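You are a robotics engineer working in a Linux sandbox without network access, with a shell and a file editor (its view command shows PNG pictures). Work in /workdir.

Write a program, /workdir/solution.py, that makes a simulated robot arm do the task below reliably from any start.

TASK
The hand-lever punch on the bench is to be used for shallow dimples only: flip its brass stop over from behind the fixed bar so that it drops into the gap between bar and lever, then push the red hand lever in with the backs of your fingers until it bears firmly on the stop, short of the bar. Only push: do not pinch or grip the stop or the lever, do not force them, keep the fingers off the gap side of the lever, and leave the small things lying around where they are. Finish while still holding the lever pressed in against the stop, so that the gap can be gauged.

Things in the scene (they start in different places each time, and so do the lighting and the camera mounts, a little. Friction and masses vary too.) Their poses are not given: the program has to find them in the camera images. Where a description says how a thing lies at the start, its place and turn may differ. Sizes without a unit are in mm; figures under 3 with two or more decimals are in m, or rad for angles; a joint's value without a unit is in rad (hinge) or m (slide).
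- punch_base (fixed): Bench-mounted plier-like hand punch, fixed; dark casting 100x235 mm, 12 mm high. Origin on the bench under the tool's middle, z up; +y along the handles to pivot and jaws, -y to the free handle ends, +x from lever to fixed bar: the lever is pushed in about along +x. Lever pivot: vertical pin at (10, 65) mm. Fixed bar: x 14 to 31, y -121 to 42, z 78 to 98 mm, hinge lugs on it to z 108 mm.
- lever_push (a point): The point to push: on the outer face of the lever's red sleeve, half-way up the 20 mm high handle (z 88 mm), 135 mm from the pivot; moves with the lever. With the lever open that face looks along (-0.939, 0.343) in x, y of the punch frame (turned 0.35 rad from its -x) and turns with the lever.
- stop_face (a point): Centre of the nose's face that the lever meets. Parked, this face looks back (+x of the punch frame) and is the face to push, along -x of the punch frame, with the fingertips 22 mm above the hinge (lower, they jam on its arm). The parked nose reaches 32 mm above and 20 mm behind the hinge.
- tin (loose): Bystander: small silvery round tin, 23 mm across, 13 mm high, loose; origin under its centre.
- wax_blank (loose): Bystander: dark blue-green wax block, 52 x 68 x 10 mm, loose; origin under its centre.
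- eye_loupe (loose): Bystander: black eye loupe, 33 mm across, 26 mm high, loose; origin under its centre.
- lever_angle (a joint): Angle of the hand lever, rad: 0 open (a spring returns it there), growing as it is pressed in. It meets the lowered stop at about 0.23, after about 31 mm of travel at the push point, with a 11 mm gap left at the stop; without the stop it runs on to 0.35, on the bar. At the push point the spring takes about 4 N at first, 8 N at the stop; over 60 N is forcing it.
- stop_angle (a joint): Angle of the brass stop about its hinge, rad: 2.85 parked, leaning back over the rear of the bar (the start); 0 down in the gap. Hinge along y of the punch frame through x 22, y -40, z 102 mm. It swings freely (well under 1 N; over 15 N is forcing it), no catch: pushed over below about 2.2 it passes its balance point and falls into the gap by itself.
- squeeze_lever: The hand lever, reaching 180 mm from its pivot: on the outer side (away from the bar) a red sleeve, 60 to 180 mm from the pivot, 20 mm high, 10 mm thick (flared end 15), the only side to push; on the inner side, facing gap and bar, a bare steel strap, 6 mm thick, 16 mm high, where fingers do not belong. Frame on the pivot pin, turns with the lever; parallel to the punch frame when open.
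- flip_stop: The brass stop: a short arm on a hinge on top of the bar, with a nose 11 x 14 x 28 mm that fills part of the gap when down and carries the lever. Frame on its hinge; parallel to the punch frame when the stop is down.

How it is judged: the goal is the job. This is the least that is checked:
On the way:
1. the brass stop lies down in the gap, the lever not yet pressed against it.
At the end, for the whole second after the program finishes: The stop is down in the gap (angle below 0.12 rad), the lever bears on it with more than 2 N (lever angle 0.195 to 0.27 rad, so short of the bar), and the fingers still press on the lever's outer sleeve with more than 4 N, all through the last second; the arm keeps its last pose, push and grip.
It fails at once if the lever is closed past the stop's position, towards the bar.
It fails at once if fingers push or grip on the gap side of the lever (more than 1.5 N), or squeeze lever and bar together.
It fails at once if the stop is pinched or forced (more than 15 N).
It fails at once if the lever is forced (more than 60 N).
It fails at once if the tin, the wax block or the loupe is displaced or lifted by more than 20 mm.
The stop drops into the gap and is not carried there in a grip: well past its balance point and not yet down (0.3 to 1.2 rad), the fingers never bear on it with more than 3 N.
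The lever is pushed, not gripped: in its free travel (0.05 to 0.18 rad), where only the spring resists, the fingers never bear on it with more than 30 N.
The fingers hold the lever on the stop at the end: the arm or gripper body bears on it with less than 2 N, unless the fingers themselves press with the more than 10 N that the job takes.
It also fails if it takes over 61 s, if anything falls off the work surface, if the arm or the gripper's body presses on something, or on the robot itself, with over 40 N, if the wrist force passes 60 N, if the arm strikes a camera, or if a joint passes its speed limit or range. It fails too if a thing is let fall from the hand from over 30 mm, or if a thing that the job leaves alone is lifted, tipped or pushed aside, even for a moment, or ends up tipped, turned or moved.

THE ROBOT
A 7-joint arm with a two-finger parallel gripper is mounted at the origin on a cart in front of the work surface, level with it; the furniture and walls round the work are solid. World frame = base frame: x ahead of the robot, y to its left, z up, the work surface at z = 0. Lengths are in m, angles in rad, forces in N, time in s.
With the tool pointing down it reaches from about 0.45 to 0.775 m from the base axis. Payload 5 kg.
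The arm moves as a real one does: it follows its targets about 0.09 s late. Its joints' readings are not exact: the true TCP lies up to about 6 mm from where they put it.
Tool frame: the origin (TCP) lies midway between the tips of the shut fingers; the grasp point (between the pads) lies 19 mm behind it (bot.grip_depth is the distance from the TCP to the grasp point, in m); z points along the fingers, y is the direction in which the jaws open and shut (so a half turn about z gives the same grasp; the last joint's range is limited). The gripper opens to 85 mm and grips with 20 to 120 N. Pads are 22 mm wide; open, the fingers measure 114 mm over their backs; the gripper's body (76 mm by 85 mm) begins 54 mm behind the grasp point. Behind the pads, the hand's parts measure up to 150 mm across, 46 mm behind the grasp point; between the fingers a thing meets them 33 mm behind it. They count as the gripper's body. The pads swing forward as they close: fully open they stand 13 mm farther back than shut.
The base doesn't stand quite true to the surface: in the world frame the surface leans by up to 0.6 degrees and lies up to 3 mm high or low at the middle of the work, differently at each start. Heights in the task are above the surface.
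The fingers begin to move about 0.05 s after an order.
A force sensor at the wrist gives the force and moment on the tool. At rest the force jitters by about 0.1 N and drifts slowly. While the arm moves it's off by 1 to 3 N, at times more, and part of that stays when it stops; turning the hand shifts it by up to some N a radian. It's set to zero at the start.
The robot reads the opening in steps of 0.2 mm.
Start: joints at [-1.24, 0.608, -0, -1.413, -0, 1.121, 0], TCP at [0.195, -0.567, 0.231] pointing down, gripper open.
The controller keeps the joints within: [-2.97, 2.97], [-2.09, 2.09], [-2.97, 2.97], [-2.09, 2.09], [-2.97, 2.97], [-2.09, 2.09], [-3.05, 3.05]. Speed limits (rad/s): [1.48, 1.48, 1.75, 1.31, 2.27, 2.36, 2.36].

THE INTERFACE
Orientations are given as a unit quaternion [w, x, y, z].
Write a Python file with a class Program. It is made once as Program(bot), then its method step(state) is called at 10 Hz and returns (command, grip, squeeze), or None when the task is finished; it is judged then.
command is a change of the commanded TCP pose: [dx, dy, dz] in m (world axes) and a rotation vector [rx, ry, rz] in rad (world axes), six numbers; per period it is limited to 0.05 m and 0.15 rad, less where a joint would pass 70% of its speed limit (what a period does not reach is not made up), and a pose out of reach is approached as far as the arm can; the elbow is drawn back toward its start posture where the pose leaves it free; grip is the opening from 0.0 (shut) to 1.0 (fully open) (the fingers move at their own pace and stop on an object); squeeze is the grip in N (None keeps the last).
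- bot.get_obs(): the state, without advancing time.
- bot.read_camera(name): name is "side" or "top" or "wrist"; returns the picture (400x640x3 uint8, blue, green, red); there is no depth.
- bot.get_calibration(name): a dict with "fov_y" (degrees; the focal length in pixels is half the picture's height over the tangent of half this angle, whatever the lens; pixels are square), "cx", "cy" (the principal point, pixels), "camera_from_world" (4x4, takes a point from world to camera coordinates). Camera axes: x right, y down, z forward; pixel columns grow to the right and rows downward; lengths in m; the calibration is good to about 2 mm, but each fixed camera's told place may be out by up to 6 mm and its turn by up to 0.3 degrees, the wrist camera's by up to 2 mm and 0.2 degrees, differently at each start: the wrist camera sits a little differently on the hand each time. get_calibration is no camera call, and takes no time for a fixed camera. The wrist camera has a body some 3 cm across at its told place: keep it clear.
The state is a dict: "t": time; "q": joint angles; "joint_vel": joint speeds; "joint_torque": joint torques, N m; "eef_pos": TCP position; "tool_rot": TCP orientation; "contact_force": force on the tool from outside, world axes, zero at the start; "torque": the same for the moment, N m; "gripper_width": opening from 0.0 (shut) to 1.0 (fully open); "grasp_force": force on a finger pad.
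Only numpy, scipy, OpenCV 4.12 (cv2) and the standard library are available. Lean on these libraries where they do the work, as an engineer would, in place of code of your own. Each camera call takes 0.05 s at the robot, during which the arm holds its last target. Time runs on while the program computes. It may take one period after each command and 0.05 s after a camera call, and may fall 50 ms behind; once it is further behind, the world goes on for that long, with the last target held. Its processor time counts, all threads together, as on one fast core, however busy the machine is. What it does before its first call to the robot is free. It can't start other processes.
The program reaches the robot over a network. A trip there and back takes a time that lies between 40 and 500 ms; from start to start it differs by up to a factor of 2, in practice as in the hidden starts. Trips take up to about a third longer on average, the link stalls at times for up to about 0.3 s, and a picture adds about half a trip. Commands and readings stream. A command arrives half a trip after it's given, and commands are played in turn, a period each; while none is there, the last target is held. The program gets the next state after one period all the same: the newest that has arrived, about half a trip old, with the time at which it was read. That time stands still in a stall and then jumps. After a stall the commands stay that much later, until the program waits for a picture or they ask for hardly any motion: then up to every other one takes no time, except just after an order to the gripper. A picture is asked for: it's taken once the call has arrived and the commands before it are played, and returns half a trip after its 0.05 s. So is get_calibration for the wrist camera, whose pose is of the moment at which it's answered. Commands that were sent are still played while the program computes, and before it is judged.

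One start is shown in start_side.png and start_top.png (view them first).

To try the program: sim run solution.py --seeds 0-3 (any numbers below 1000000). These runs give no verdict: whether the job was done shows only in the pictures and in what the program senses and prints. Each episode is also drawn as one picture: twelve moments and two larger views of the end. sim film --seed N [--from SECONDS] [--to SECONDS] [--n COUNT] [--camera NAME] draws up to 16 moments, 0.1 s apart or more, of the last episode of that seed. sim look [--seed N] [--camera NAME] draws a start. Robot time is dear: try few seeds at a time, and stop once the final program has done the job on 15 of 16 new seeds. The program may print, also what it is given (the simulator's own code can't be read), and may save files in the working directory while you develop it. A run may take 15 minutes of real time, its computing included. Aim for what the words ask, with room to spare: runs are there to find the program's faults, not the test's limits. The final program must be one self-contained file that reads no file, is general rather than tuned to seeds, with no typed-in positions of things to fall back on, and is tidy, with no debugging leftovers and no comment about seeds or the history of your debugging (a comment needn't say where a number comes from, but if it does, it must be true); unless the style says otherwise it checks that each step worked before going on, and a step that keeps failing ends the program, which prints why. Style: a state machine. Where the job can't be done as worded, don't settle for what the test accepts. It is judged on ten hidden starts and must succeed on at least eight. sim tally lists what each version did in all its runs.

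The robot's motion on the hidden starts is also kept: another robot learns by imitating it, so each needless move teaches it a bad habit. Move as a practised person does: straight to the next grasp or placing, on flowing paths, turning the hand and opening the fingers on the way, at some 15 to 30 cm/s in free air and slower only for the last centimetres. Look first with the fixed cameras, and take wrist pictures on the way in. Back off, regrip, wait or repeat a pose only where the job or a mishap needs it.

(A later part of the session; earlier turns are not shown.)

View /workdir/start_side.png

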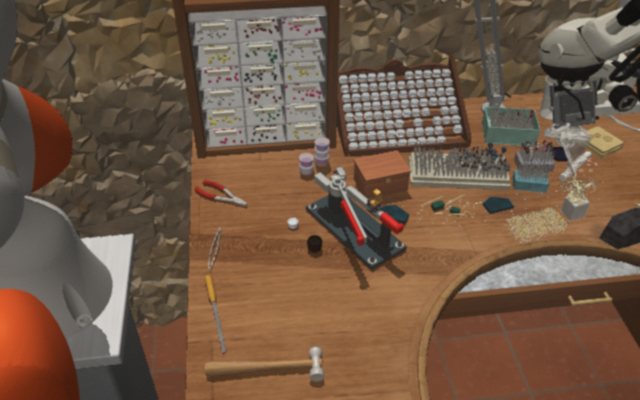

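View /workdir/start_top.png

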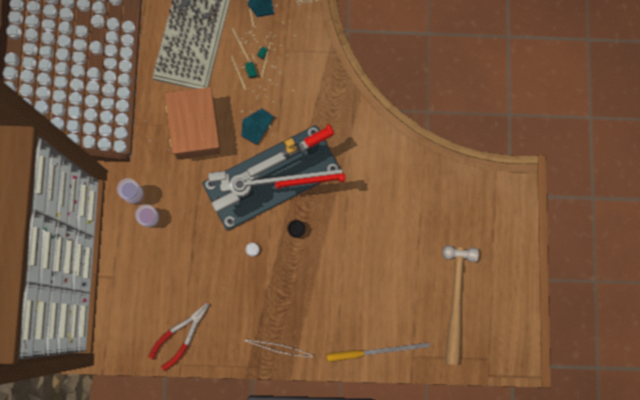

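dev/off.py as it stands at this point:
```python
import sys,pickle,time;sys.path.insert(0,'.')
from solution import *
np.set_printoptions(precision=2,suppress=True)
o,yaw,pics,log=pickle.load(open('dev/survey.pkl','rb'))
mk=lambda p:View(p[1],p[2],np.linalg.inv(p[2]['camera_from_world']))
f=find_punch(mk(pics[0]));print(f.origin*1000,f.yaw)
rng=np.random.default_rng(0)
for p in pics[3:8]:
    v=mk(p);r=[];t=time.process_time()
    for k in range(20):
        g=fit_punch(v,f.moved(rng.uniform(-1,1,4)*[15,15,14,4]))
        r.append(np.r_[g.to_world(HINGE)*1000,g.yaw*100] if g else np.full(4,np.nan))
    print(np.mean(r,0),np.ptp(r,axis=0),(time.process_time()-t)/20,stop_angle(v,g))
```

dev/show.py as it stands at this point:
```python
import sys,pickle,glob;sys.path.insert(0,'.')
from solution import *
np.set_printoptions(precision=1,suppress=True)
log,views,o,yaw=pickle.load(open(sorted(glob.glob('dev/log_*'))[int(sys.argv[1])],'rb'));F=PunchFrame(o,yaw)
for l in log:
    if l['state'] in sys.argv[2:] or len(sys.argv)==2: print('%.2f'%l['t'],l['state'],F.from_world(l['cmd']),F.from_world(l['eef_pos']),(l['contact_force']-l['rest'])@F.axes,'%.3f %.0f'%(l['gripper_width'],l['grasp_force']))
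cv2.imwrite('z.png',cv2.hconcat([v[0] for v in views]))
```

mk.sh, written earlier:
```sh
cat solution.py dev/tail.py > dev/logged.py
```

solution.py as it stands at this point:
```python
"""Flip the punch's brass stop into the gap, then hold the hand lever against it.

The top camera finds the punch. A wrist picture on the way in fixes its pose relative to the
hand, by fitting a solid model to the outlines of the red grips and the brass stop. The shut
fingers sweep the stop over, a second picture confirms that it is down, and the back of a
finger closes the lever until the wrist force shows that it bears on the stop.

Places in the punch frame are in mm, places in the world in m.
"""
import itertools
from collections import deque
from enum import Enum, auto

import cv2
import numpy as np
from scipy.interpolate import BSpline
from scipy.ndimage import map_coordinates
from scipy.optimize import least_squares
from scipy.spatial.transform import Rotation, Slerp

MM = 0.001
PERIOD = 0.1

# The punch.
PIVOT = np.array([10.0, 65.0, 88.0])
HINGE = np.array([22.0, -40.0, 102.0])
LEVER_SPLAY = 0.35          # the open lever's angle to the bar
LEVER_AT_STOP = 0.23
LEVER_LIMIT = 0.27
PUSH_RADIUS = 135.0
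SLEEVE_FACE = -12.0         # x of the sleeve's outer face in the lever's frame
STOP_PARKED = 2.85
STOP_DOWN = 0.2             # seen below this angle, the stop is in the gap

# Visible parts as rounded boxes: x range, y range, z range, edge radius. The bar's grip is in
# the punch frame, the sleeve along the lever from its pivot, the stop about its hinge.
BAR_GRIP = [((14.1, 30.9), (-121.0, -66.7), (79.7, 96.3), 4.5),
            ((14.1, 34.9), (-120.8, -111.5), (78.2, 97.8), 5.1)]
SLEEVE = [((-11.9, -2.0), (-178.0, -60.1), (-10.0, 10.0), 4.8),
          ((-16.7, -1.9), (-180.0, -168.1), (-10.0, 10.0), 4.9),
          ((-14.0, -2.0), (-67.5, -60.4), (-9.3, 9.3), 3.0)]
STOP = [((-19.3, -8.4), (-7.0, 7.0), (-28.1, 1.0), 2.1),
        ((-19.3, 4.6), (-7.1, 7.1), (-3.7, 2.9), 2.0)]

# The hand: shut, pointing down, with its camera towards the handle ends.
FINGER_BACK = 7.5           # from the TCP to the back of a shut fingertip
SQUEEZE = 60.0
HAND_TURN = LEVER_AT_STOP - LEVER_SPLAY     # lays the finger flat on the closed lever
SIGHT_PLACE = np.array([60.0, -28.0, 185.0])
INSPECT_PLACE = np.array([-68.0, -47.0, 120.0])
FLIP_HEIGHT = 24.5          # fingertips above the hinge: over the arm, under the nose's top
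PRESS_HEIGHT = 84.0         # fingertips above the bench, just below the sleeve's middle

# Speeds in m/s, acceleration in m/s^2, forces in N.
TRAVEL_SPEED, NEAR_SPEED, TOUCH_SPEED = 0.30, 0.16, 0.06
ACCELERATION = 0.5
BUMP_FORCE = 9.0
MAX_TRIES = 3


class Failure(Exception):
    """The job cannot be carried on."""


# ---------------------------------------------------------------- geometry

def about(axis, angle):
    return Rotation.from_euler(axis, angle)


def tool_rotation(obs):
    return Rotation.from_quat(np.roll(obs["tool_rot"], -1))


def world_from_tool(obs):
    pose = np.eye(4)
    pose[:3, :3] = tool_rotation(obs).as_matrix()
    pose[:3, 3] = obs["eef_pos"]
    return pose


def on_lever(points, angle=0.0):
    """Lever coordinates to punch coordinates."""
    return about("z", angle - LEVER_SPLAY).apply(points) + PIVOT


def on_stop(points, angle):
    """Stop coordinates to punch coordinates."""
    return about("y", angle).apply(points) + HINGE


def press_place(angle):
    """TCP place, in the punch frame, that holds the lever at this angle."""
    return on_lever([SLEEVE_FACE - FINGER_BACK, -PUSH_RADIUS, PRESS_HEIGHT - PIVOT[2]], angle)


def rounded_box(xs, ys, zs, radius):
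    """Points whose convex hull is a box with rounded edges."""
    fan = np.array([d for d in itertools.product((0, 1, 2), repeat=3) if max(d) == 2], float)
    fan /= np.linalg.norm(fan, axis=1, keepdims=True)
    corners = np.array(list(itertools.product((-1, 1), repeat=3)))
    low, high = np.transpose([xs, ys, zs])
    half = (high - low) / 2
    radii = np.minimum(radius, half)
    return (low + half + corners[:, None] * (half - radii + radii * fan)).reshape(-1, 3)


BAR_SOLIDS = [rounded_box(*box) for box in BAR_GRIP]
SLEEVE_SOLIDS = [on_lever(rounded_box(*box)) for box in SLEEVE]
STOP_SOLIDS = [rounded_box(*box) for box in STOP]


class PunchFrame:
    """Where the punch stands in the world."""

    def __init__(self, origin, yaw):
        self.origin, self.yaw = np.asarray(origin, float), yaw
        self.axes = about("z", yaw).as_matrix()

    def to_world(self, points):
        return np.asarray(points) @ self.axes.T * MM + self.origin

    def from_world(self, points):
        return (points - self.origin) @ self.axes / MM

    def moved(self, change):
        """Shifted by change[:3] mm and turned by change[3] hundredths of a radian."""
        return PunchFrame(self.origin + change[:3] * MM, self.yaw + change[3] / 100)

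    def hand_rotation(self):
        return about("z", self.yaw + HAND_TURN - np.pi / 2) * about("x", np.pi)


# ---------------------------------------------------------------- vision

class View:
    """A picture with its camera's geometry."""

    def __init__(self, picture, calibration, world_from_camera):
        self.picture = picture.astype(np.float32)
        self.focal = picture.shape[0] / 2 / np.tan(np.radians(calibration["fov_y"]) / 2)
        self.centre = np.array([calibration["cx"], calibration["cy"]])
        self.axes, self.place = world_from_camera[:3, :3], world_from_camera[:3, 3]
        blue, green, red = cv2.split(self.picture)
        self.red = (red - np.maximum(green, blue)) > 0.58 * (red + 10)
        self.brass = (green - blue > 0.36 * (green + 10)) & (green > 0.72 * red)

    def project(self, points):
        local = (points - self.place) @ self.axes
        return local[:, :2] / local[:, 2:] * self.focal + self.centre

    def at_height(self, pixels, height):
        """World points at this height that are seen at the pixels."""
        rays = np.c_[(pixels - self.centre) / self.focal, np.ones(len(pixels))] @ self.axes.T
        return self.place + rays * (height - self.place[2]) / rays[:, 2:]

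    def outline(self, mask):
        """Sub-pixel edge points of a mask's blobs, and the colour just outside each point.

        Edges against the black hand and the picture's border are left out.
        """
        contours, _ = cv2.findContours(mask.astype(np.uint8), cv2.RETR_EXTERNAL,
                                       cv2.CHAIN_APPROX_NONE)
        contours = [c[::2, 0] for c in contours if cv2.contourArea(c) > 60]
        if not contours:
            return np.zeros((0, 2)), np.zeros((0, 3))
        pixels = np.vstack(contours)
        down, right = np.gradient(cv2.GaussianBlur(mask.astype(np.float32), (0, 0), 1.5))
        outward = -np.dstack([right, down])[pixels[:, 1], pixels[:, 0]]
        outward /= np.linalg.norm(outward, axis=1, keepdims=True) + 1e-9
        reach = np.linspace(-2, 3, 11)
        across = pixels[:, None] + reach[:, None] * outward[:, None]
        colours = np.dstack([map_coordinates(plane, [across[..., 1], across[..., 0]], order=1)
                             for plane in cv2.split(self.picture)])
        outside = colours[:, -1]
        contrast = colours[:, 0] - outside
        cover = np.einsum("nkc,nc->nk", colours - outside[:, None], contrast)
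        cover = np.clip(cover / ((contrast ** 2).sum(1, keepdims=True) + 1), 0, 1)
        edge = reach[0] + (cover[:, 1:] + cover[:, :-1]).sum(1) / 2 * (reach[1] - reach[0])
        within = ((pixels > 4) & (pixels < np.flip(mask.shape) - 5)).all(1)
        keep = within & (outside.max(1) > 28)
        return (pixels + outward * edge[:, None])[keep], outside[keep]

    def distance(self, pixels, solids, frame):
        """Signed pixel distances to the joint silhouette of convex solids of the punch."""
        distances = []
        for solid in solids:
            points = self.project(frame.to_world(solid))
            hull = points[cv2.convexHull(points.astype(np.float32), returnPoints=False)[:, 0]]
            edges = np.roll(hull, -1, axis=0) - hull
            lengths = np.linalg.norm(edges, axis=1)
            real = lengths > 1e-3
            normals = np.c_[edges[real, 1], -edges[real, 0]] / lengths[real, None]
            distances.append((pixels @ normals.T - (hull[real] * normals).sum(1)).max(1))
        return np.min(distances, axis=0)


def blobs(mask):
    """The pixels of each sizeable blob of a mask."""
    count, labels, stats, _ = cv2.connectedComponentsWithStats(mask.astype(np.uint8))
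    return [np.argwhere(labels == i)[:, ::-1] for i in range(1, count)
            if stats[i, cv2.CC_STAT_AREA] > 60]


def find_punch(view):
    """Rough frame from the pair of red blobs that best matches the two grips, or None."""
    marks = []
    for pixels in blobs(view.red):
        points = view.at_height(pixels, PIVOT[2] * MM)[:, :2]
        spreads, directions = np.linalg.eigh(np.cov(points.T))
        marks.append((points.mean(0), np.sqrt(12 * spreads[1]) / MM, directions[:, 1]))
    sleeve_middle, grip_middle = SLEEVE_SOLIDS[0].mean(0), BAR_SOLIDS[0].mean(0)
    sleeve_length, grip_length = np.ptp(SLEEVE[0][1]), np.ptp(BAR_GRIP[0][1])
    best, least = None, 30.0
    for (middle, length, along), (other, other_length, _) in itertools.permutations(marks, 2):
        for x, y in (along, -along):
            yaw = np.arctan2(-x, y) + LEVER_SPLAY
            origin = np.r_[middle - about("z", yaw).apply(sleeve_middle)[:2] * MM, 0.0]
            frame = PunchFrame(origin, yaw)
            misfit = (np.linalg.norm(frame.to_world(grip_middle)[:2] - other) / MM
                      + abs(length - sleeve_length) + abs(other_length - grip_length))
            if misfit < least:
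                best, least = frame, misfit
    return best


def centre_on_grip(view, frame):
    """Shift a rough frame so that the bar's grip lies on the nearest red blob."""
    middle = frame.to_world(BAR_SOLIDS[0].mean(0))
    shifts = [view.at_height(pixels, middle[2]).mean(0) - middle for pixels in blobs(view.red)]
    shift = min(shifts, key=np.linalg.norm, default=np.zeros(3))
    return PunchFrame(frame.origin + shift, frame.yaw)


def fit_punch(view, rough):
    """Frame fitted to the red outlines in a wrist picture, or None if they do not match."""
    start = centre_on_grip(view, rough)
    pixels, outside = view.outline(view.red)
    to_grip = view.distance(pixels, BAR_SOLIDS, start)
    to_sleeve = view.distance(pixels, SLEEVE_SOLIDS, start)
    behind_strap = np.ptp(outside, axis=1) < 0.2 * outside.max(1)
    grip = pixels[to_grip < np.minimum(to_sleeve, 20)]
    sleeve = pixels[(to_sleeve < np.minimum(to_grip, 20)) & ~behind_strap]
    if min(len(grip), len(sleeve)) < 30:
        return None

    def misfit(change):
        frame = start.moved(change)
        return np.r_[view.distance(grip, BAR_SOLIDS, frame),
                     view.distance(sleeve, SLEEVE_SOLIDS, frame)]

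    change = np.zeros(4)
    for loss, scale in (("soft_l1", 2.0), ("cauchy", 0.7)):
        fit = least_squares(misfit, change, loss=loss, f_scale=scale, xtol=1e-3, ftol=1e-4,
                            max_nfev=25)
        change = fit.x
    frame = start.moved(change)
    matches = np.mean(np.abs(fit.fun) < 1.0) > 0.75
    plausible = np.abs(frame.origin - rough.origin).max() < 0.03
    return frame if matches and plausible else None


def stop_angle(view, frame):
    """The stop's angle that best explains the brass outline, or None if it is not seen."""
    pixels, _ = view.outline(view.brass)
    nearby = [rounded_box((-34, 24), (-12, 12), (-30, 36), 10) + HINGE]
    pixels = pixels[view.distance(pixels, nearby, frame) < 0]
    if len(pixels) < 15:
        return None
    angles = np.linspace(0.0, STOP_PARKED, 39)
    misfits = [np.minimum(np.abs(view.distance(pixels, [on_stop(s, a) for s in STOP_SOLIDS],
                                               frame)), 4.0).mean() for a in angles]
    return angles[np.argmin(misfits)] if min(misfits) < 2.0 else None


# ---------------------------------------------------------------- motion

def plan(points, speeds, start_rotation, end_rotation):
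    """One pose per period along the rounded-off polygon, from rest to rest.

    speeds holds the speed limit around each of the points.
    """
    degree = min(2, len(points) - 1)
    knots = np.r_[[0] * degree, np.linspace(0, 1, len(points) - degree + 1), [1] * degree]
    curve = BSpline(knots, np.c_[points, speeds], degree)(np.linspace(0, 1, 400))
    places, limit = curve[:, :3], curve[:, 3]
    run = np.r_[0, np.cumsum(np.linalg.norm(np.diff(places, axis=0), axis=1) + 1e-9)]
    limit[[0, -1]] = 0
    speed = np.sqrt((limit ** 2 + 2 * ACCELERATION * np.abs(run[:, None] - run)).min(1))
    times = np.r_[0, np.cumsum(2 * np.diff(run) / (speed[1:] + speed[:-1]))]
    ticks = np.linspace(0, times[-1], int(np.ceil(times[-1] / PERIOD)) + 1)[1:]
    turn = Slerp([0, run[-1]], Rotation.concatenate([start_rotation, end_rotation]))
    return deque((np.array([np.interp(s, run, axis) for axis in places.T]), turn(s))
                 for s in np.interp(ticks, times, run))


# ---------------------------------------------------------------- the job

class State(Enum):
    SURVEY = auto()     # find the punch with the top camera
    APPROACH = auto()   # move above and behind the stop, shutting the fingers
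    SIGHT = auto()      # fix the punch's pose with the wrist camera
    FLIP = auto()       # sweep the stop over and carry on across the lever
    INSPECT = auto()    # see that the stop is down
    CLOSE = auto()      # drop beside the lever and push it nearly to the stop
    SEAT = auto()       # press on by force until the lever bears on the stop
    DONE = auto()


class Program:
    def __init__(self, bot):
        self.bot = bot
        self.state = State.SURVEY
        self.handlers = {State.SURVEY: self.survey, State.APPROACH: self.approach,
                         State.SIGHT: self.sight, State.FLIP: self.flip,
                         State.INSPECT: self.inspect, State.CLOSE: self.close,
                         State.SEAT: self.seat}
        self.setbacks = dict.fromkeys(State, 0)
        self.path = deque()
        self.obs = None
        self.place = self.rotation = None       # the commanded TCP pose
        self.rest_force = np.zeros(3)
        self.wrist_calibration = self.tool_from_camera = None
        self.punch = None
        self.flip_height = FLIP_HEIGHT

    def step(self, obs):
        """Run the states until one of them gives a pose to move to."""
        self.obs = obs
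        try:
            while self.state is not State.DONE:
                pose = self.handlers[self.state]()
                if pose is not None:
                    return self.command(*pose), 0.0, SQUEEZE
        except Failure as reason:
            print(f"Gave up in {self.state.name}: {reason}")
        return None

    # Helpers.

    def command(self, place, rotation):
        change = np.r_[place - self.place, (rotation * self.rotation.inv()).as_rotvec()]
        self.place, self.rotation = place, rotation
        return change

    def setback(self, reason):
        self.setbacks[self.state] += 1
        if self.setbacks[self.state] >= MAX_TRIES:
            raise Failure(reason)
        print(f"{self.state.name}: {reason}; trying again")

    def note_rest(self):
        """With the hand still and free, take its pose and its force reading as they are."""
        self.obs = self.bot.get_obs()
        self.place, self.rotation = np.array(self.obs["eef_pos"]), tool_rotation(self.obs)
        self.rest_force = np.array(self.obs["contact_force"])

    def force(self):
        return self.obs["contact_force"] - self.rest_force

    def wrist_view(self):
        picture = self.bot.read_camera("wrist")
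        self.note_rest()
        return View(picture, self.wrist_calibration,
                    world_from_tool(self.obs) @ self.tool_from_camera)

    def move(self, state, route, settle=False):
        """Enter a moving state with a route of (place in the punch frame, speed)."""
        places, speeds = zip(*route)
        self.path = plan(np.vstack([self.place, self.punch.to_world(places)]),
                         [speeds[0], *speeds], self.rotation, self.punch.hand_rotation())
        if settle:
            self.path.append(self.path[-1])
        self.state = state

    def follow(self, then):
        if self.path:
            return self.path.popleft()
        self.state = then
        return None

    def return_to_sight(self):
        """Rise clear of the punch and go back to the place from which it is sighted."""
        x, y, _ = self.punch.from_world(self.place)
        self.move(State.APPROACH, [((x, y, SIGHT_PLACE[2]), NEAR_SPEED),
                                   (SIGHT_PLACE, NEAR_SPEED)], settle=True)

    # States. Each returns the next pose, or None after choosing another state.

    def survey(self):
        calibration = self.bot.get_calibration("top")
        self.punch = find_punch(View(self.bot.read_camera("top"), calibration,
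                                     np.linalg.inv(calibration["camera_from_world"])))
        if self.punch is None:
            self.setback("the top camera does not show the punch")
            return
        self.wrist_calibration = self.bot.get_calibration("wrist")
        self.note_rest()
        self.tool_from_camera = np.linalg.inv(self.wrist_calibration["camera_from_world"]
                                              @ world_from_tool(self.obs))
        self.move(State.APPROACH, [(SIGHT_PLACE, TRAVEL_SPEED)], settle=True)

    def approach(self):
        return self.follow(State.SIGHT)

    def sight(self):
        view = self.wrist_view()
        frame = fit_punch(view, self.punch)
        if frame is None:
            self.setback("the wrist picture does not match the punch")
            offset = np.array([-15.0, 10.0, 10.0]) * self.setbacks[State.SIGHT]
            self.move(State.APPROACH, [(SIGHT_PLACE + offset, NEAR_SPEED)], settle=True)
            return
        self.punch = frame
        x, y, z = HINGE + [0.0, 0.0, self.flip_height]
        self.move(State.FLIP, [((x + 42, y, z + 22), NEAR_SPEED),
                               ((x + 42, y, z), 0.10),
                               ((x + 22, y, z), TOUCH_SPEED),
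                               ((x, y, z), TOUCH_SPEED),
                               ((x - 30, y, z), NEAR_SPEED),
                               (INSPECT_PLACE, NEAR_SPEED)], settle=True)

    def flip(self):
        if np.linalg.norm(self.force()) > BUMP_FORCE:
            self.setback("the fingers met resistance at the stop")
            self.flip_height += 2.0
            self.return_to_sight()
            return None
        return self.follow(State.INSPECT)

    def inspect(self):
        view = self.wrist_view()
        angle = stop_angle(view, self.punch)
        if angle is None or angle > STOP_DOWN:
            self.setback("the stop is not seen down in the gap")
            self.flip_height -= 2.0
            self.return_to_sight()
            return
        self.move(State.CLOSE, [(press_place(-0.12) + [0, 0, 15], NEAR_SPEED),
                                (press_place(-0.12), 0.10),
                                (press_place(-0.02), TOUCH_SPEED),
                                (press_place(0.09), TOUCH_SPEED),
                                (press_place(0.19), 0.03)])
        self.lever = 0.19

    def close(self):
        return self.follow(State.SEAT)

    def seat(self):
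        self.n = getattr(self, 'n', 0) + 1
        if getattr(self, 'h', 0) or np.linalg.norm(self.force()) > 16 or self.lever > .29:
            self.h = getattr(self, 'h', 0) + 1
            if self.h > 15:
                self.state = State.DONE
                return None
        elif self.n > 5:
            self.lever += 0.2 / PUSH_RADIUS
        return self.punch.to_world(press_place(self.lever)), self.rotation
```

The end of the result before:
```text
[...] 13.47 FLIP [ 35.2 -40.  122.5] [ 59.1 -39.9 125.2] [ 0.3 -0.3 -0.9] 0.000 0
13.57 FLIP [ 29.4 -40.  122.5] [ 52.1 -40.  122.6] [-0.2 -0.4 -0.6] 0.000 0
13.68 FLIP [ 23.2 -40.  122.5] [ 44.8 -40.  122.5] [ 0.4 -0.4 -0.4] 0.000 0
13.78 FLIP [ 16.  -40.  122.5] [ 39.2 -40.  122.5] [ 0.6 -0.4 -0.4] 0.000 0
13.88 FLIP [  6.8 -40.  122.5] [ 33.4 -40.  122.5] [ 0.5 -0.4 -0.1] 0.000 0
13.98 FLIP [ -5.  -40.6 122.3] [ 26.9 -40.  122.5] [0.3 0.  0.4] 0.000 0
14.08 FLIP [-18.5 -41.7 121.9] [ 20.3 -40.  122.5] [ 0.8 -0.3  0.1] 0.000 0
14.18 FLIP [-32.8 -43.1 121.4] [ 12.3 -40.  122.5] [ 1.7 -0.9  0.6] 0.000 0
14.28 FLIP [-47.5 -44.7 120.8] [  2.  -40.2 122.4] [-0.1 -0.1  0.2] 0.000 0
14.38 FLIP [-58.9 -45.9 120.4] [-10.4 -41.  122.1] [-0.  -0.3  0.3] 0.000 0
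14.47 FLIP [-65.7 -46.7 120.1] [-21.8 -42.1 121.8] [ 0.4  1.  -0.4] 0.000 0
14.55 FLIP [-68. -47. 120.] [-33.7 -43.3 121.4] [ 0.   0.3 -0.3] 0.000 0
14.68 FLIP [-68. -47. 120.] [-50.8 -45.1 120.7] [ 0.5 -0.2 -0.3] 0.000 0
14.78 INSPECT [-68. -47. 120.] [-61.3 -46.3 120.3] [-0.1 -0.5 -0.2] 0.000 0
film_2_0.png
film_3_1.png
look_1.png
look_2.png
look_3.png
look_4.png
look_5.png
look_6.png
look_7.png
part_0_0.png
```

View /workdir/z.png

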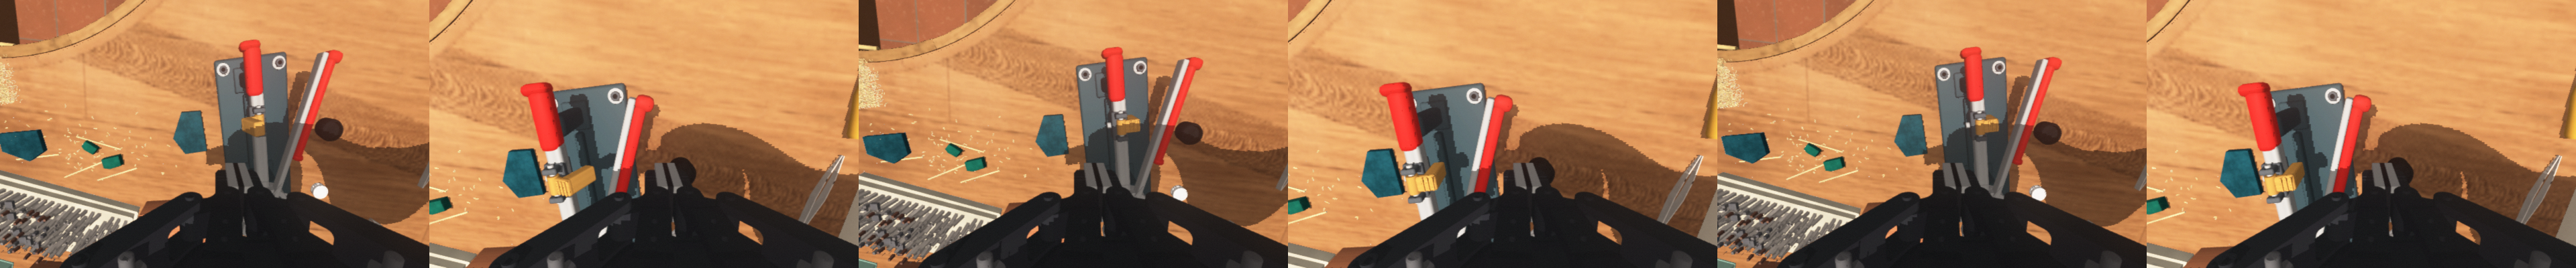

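```bash
cd /workdir; sim film --seed 1 --from 5.1 --to 6.6 --n 16; cat > dev/v.py <<'E'
import sys,pickle,glob;sys.path.insert(0,'.')
from solution import *
np.set_printoptions(precision=1,suppress=True,linewidth=200)
log,views,o,yaw=pickle.load(open(sorted(glob.glob('dev/log_*'))[int(sys.argv[1])],'rb'));F=PunchFrame(o,yaw)
out=[]
for v in views[:4]:
    V=View(*v[:3]);a=stop_angle(V,F);print(a)
    im=cv2.resize(v[0],None,fx=5,fy=5,interpolation=cv2.INTER_CUBIC)
    for P in STOP_SOLIDS: cv2.polylines(im,[cv2.convexHull((V.project(F.to_world(on_stop(P,a or 0)))*5+2).round().astype(np.int32))],True,(0,255,0),1)
    for u in V.outline(V.brass)[0]: cv2.circle(im,tuple((u*5+2).round().astype(int)),2,(255,255,0),-1)
    u,w=(V.project(F.to_world([HINGE]))[0]*5).astype(int);out.append(im[w-250:w+250,u-220:u+280])
cv2.imwrite('z.png',cv2.hconcat(out))
E
python3 dev/v.py -1
```

View /workdir/z.png

```text
picture: /workdir/pics/part_1_1.png
None
None
None
None
```

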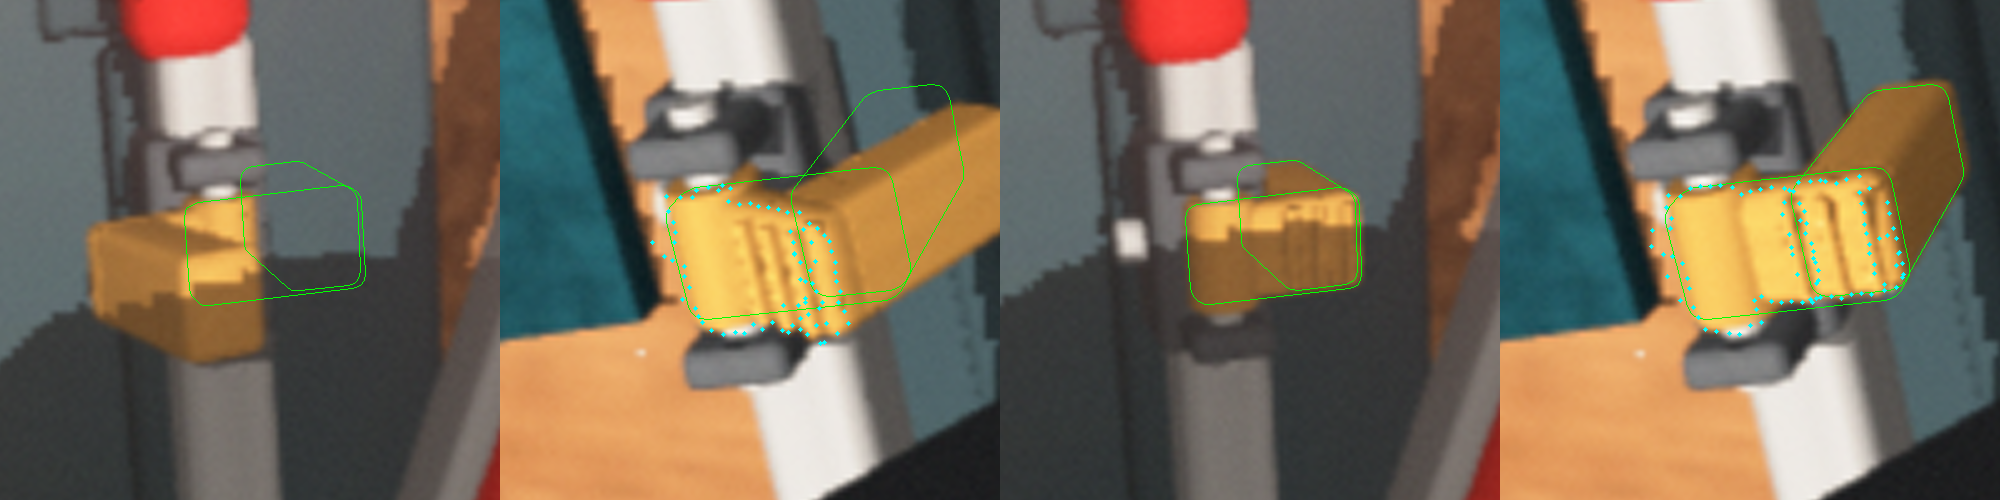

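View /workdir/pics/part_1_1.png

```bash
cd /workdir; cat > dev/col.py <<'E'
import sys,pickle,glob;sys.path.insert(0,'.')
from solution import *
np.set_printoptions(precision=2,suppress=True,linewidth=200)
L=[]
o,yaw,pics,log=pickle.load(open('dev/survey.pkl','rb'))
mk=lambda p:View(p[1],p[2],np.linalg.inv(p[2]['camera_from_world']))
f=find_punch(mk(pics[0]))
for i in (4,7): v=mk(pics[i]);L.append((v,fit_punch(v,f)))
log,views,o,yaw=pickle.load(open(sorted(glob.glob('dev/log_*'))[0],'rb'));F=PunchFrame(o,yaw)
for i in (1,3):L.append((View(*views[i][:3]),F))
out=[]
for v,f in L:
    u,w=(v.project(f.to_world([HINGE]))[0]).astype(int)
    im=v.picture[w-50:w+50,u-45:u+55];b,g,r=cv2.split(im+1)
    hue=(g-b)/np.maximum(r-b,8)*((r-b)/r>.3)
    cm=lambda a:cv2.applyColorMap(np.clip(a*255,0,255).astype(np.uint8),cv2.COLORMAP_TURBO)
    out.append(cv2.resize(cv2.vconcat([im.astype(np.uint8),cm(hue),cm((g-b)/g)]),None,fx=4,fy=4,interpolation=0))
    for P in ([22,-58,98],[22,-20,98],[22,-40,107],[22,-90,96]):
        a,c=v.project(f.to_world([P]))[0].astype(int);print(v.picture[c,a],end=' ')
    print(v.picture[50,400])
cv2.imwrite('z.png',cv2.hconcat(out))
E
python3 dev/col.py
```

View /workdir/z.png

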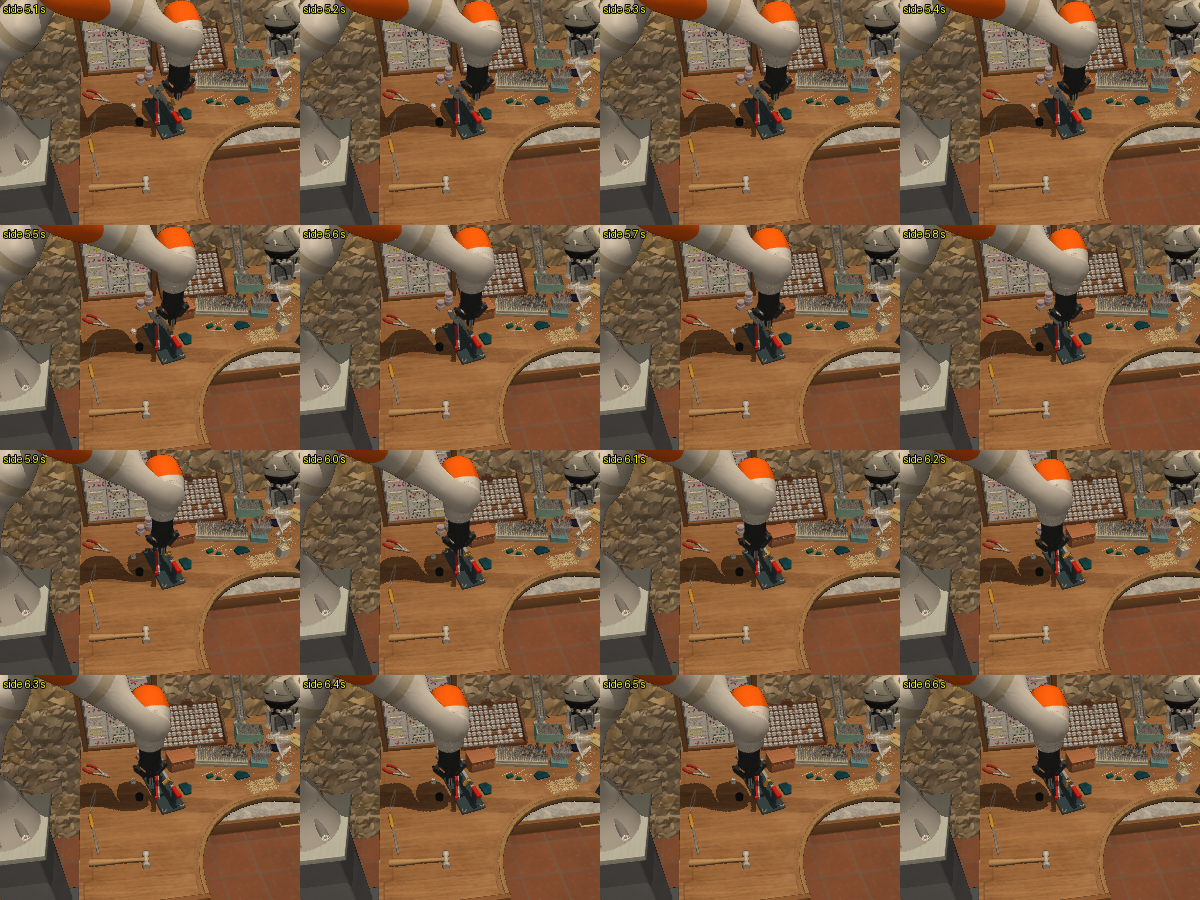

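```text
[117. 116. 115.] [ 96. 196. 235.] [ 45.  94. 120.] [ 21.  22. 132.] [46. 69. 98.]
[234. 231. 232.] [208. 204. 205.] [120. 233. 252.] [ 56.  62. 250.] [45. 68. 98.]
[228. 234. 237.] [217. 223. 229.] [102. 209. 250.] [ 56.  65. 254.] [104. 167. 233.]
[229. 234. 238.] [217. 224. 229.] [101. 207. 250.] [ 59.  67. 254.] [105. 168. 234.]
```

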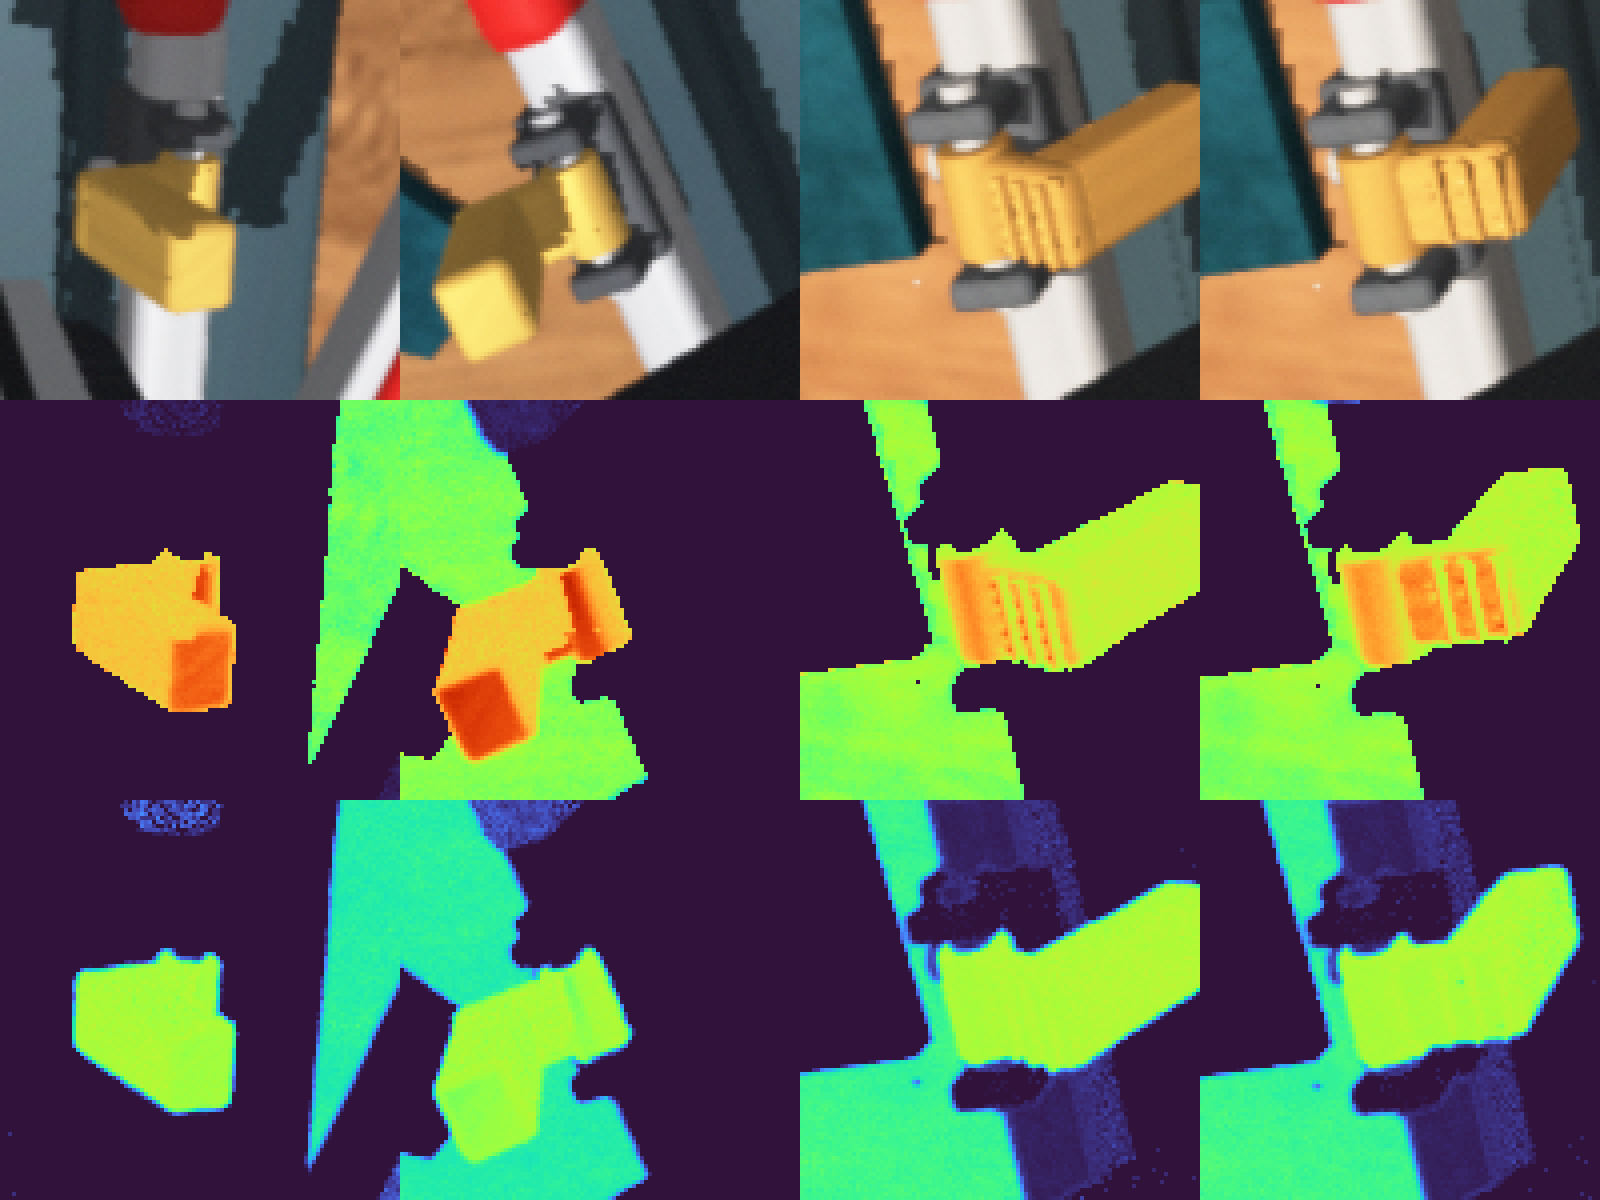

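```bash
cd /workdir; python3 - <<'E'
s=open('solution.py').read()
def rep(a,b):
    global s
    assert s.count(a)==1,a
    s=s.replace(a,b)
rep("""        self.brass = (green - blue > 0.36 * (green + 10)) & (green > 0.72 * red)
""","""        self.yellowness = (green - blue) / (green + 3) * (green > 0.45 * red) * (green > 25)
""")
rep("""    pixels, _ = view.outline(view.brass)
""","""    barrel = view.project(frame.to_world([HINGE]))[0]
    brass = np.median(cv2.getRectSubPix(view.yellowness, (7, 7), tuple(barrel)))
    pixels, _ = view.outline(view.yellowness > max(brass - 0.08, 0.3))
""")
rep("""INSPECT_PLACE = np.array([-68.0, -47.0, 120.0])
FLIP_HEIGHT = 24.5          # fingertips above the hinge: over the arm, under the nose's top
""","""READY_ANGLE = -0.12         # the push starts this far outside the open lever
""")
rep("""BUMP_FORCE = 9.0
""","""BUMP_FORCE = 9.0

# Corners of the flip's path: the fingertips' leading edge behind and above the hinge, and the
# speed. The path arches over the hinge as the nose does, so that the tips cannot wedge on it.
FLIP_ROUTE = [(36, 45, NEAR_SPEED), (36, 22, 0.10), (16, 22, TOUCH_SPEED), (4, 29, TOUCH_SPEED),
              (-12, 25, TOUCH_SPEED), (-40, 24, NEAR_SPEED)]
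""")
rep("""STOP_DOWN = 0.2 ""","""STOP_FALLING = 2.0          # below this angle the stop falls by itself
STOP_DOWN = 0.2 """)
rep("self.flip_height = FLIP_HEIGHT","self.flip_lift = 0.0                    # correction to the flip's height after a mishap")
a=s.index("        x, y, z = HINGE + [0.0");b=s.index("    def flip(self)")
s=s[:a]+"""        sweep = [(HINGE + [behind + FINGER_BACK, 0, above + self.flip_lift], speed)
                 for behind, above, speed in FLIP_ROUTE]
        ready = press_place(READY_ANGLE)
        self.move(State.FLIP, [*sweep, (ready + [0, 0, 40], NEAR_SPEED), (ready, 0.10)],
                  settle=True)

"""+s[b:]
rep("self.flip_height += 2.0","self.flip_lift += 2.0")
a=s.index("        if angle is None or angle > STOP_DOWN");b=s.index("        self.lever = 0.19")
s=s[:a]+"""        print(angle)
        if angle is not None and STOP_DOWN < angle < STOP_FALLING:
            return self.place, self.rotation
        if angle is None or angle > STOP_DOWN:
            self.setback("the stop is not seen down in the gap")
            self.flip_lift -= 2.0
            self.return_to_sight()
            return
        self.move(State.CLOSE, [(press_place(0.04), TOUCH_SPEED), (press_place(0.19), 0.03)])
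"""+s[b:]
open('solution.py','w').write(s)
E
sed -i 's/V.outline(V.brass)/V.outline(V.yellowness>.44)/' dev/v.py; python3 dev/v.py -1; python3 dev/off.py
sh dev/mk.sh; sim run dev/logged.py --seeds 1; python3 dev/show.py -1 FLIP INSPECT CLOSE SEAT DONE
```

View /workdir/z.png

```text
2.85
0.525
0.0
0.0
[541.47  92.8    0.  ] 0.147570331206174
[564.99  59.43 108.3   15.98] [0. 0. 0. 0.] 0.026195246999999998 2.85
[565.28  59.39 109.19  16.07] [0. 0. 0. 0.] 0.024935713999999998 2.85
[564.87  58.92 107.92  15.76] [0. 0. 0. 0.] 0.029241142500000004 2.85
[565.38  59.12 108.83  15.9 ] [0. 0. 0. 0.] 0.025866763999999987 None
[565.33  58.84 108.2   15.56] [0. 0. 0. 0.] 0.02480805145 2.85
seed 1: ran (11.75 s)
  peaks (forces smoothed over 0.04 s; joint_speed as a share of its limit): {'wrist_N': 19.93, 'joint_speed': 0.46}
  printed:
    0.075
    /workdir/dev/log_17992147581.pkl
seed 1 drawn, picture: /workdir/pics/film_4_1.png
1 run
3.79 FLIP [ 56.6 -22.5 178.9] [ 49.1 -27.3 181.5] [ 1.3  0.7 -0.1] 0.000 0
4.25 FLIP [ 58.3 -25.8 172.6] [ 56.  -21.3 181. ] [ 0.  -0.  -0.1] 0.000 0
4.34 FLIP [ 61.  -31.2 162. ] [ 56.  -21.3 181. ] [-0.   0.1 -0.1] 0.000 0
4.45 FLIP [ 64.  -37.  148.4] [ 56.4 -22.1 179.7] [-0.4  0.1  0.9] 0.000 0
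4.55 FLIP [ 65.5 -40.  135. ] [ 57.7 -24.4 175.3] [0.6 0.7 1.4] 0.000 0
4.66 FLIP [ 61.2 -40.  125.4] [ 60.2 -29.2 165.8] [ 0.5 -0.6 -0.2] 0.000 0
4.76 FLIP [ 53.1 -40.  124.1] [ 62.8 -34.5 154.2] [ 0.8 -0.9  0.8] 0.000 0
4.84 FLIP [ 46.3 -40.  124.9] [ 64.6 -38.1 143.1] [ 0.9 -0.3  0.3] 0.000 0
4.96 FLIP [ 40.6 -40.  126.9] [ 62.7 -39.9 129.6] [ 0.7 -0.8 -1.6] 0.000 0
5.06 FLIP [ 35.1 -40.  129.3] [ 56.3 -40.  124.7] [-0.1  0.2 -0.7] 0.000 0
5.16 FLIP [ 29.2 -40.  129.6] [ 49.3 -40.  124.6] [-0.  -0.4 -0. ] 0.000 0
5.25 FLIP [ 23.4 -40.  128.5] [ 43.6 -40.  125.9] [-0.4  0.4 -0.7] 0.000 0
5.36 FLIP [ 17.1 -40.  127.5] [ 38.3 -40.  127.9] [ 0.5 -0.5  0. ] 0.000 0
5.44 FLIP [  9.3 -40.  126.8] [ 33.8 -40.  129.2] [ 0.8 -0.3  0.7] -0.000 0
5.55 FLIP [ -1.2 -40.1 126.3] [ 27.5 -40.  129.3] [ 1.  -0.3  1.7] -0.000 0
5.66 FLIP [-14.8 -40.9 125.9] [ 20.9 -40.  128.2] [ 0.5 -0.1  0.7] -0.000 0
5.76 FLIP [-30.  -42.2 125.3] [ 14.  -40.  127.2] [ 0.5  0.2 -0.1] -0.000 0
5.85 FLIP [-45.6 -43.9 124.3] [  5.8 -40.  126.7] [ 0.6 -0.1 -0.1] 0.000 0
5.94 FLIP [-58.8 -45.4 117.2] [ -4.6 -40.3 126.2] [ 0.5  0.1 -0.1] 0.000 0
6.03 FLIP [-65.7 -46.2 105.3] [-17.2 -41.1 125.8] [ 0.5 -0.6  1. ] 0.000 0
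6.16 FLIP [-68.  -46.5  93.8] [-36.1 -43.  124.9] [ 1.   0.1 -0.3] 0.000 0
6.26 FLIP [-68.5 -46.5  86.5] [-50.5 -44.6 121.2] [0.3 0.6 1. ] 0.000 0
6.35 FLIP [-68.5 -46.5  84. ] [-60.3 -45.7 113.1] [-0.8 -0.3  0.1] 0.000 0
6.45 FLIP [-68.5 -46.5  84. ] [-66.  -46.3 101.7] [ 0.2 -0.3 -0.3] 0.000 0
6.56 CLOSE [-66.5 -47.7  84. ] [-68.1 -46.5  91.1] [ 0.1  0.4 -0.4] 0.000 0
6.97 CLOSE [-61.7 -50.5  84. ] [-68.5 -46.6  84. ] [ 0.1 -0.1  0.3] 0.000 0
7.07 CLOSE [-56.7 -53.1  84. ] [-68.5 -46.6  84. ] [-0.4  0.2  0.1] 0.000 0
7.13 CLOSE [-52.  -55.6  84. ] [-67.8 -47.   84. ] [-0.5  0.4  0.6] 0.000 0
7.23 CLOSE [-47.4 -57.8  84. ] [-64.8 -48.7  84. ] [-0.5 -0.2 -0.3] 0.000 0
7.37 CLOSE [-43.2 -59.8  84. ] [-58.7 -52.   83.9] [-3.8  3.8  1.5] -0.000 2
7.47 CLOSE [-39.3 -61.6  84. ] [-53.9 -54.3  83.9] [-3.3  5.5  1.4] -0.000 2
7.57 CLOSE [-35.8 -63.1  84. ] [-49.4 -56.5  83.9] [-4.4  6.4  0.7] -0.000 3
7.64 CLOSE [-32.7 -64.4  84. ] [-46.2 -58.1  83.9] [-4.6  6.3  0.8] -0.000 3
7.76 CLOSE [-30.8 -65.2  84. ] [-41.5 -60.2  83.8] [-5.   6.7  1.3] -0.000 3
7.86 SEAT [-30.8 -65.2  84. ] [-37.9 -61.8  83.8] [-5.8  7.5  0.5] -0.000 3
7.96 SEAT [-30.8 -65.2  84. ] [-34.6 -63.1  83.8] [-5.8  7.7  0.7] -0.000 4
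8.07 SEAT [-30.8 -65.2  84. ] [-32.1 -64.2  83.8] [-6.5  8.6  0.7] -0.000 4
8.17 SEAT [-30.8 -65.2  84. ] [-31.6 -64.3  83.7] [-9.3 10.1  2.4] -0.000 5
8.26 SEAT [-30.8 -65.2  84. ] [-31.6 -64.3  83.7] [-9.6 10.1  2.4] -0.000 5
8.37 SEAT [-30.6 -65.2  84. ] [-31.6 -64.3  83.7] [-9.8 10.3  2.7] -0.000 5
8.47 SEAT [-30.4 -65.3  84. ] [-31.6 -64.3  83.7] [-9.5 10.2  2.4] -0.000 5
8.53 SEAT [-30.2 -65.3  84. ] [-31.6 -64.3  83.7] [-9.6 10.2  2.6] -0.000 5
8.67 SEAT [-30.  -65.4  84. ] [-31.5 -64.3  83.7] [-10.7  10.9   2.8] -0.000 6
8.77 SEAT [-30.  -65.4  84. ] [-31.5 -64.3  83.7] [-11.7  10.9   3.6] -0.000 6
8.85 SEAT [-30.  -65.4  84. ] [-31.4 -64.4  83.7] [-12.9  11.6   4.1] -0.000 7
8.97 SEAT [-30.  -65.4  84. ] [-31.3 -64.4  83.7] [-14.6  12.    5.1] -0.000 8
9.07 SEAT [-30.  -65.4  84. ] [-31.3 -64.4  83.6] [-15.3  12.4   5.4] -0.000 8
9.17 SEAT [-30.  -65.4  84. ] [-31.3 -64.4  83.6] [-15.4  12.    5.3] -0.000 8
9.26 SEAT [-30.  -65.4  84. ] [-31.3 -64.4  83.6] [-15.2  12.3   5.6] -0.000 8
9.35 SEAT [-30.  -65.4  84. ] [-31.3 -64.4  83.6] [-15.2  12.1   5.4] -0.000 8
9.47 SEAT [-30.  -65.4  84. ] [-31.3 -64.4  83.6] [-15.   12.2   5.5] -0.000 8
9.55 SEAT [-30.  -65.4  84. ] [-31.3 -64.4  83.6] [-15.   12.2   5.3] -0.000 8
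9.67 SEAT [-30.  -65.4  84. ] [-31.3 -64.4  83.6] [-15.1  12.3   5.4] -0.000 8
9.77 SEAT [-30.  -65.4  84. ] [-31.3 -64.4  83.6] [-14.9  12.1   5.5] -0.000 8
9.86 SEAT [-30.  -65.4  84. ] [-31.3 -64.4  83.6] [-15.2  12.3   5.5] -0.000 8
9.94 SEAT [-30.  -65.4  84. ] [-31.3 -64.4  83.6] [-15.2  12.3   5.4] -0.000 8
10.07 SEAT [-30.  -65.4  84. ] [-31.3 -64.4  83.6] [-15.1  12.4   5.2] -0.000 8
10.13 SEAT [-30.  -65.4  84. ] [-31.3 -64.4  83.6] [-15.4  12.3   5.5] -0.000 8
10.27 DONE [-30.  -65.4  84. ] [-31.3 -64.4  83.6] [-15.   12.3   5.2] -0.000 8
```

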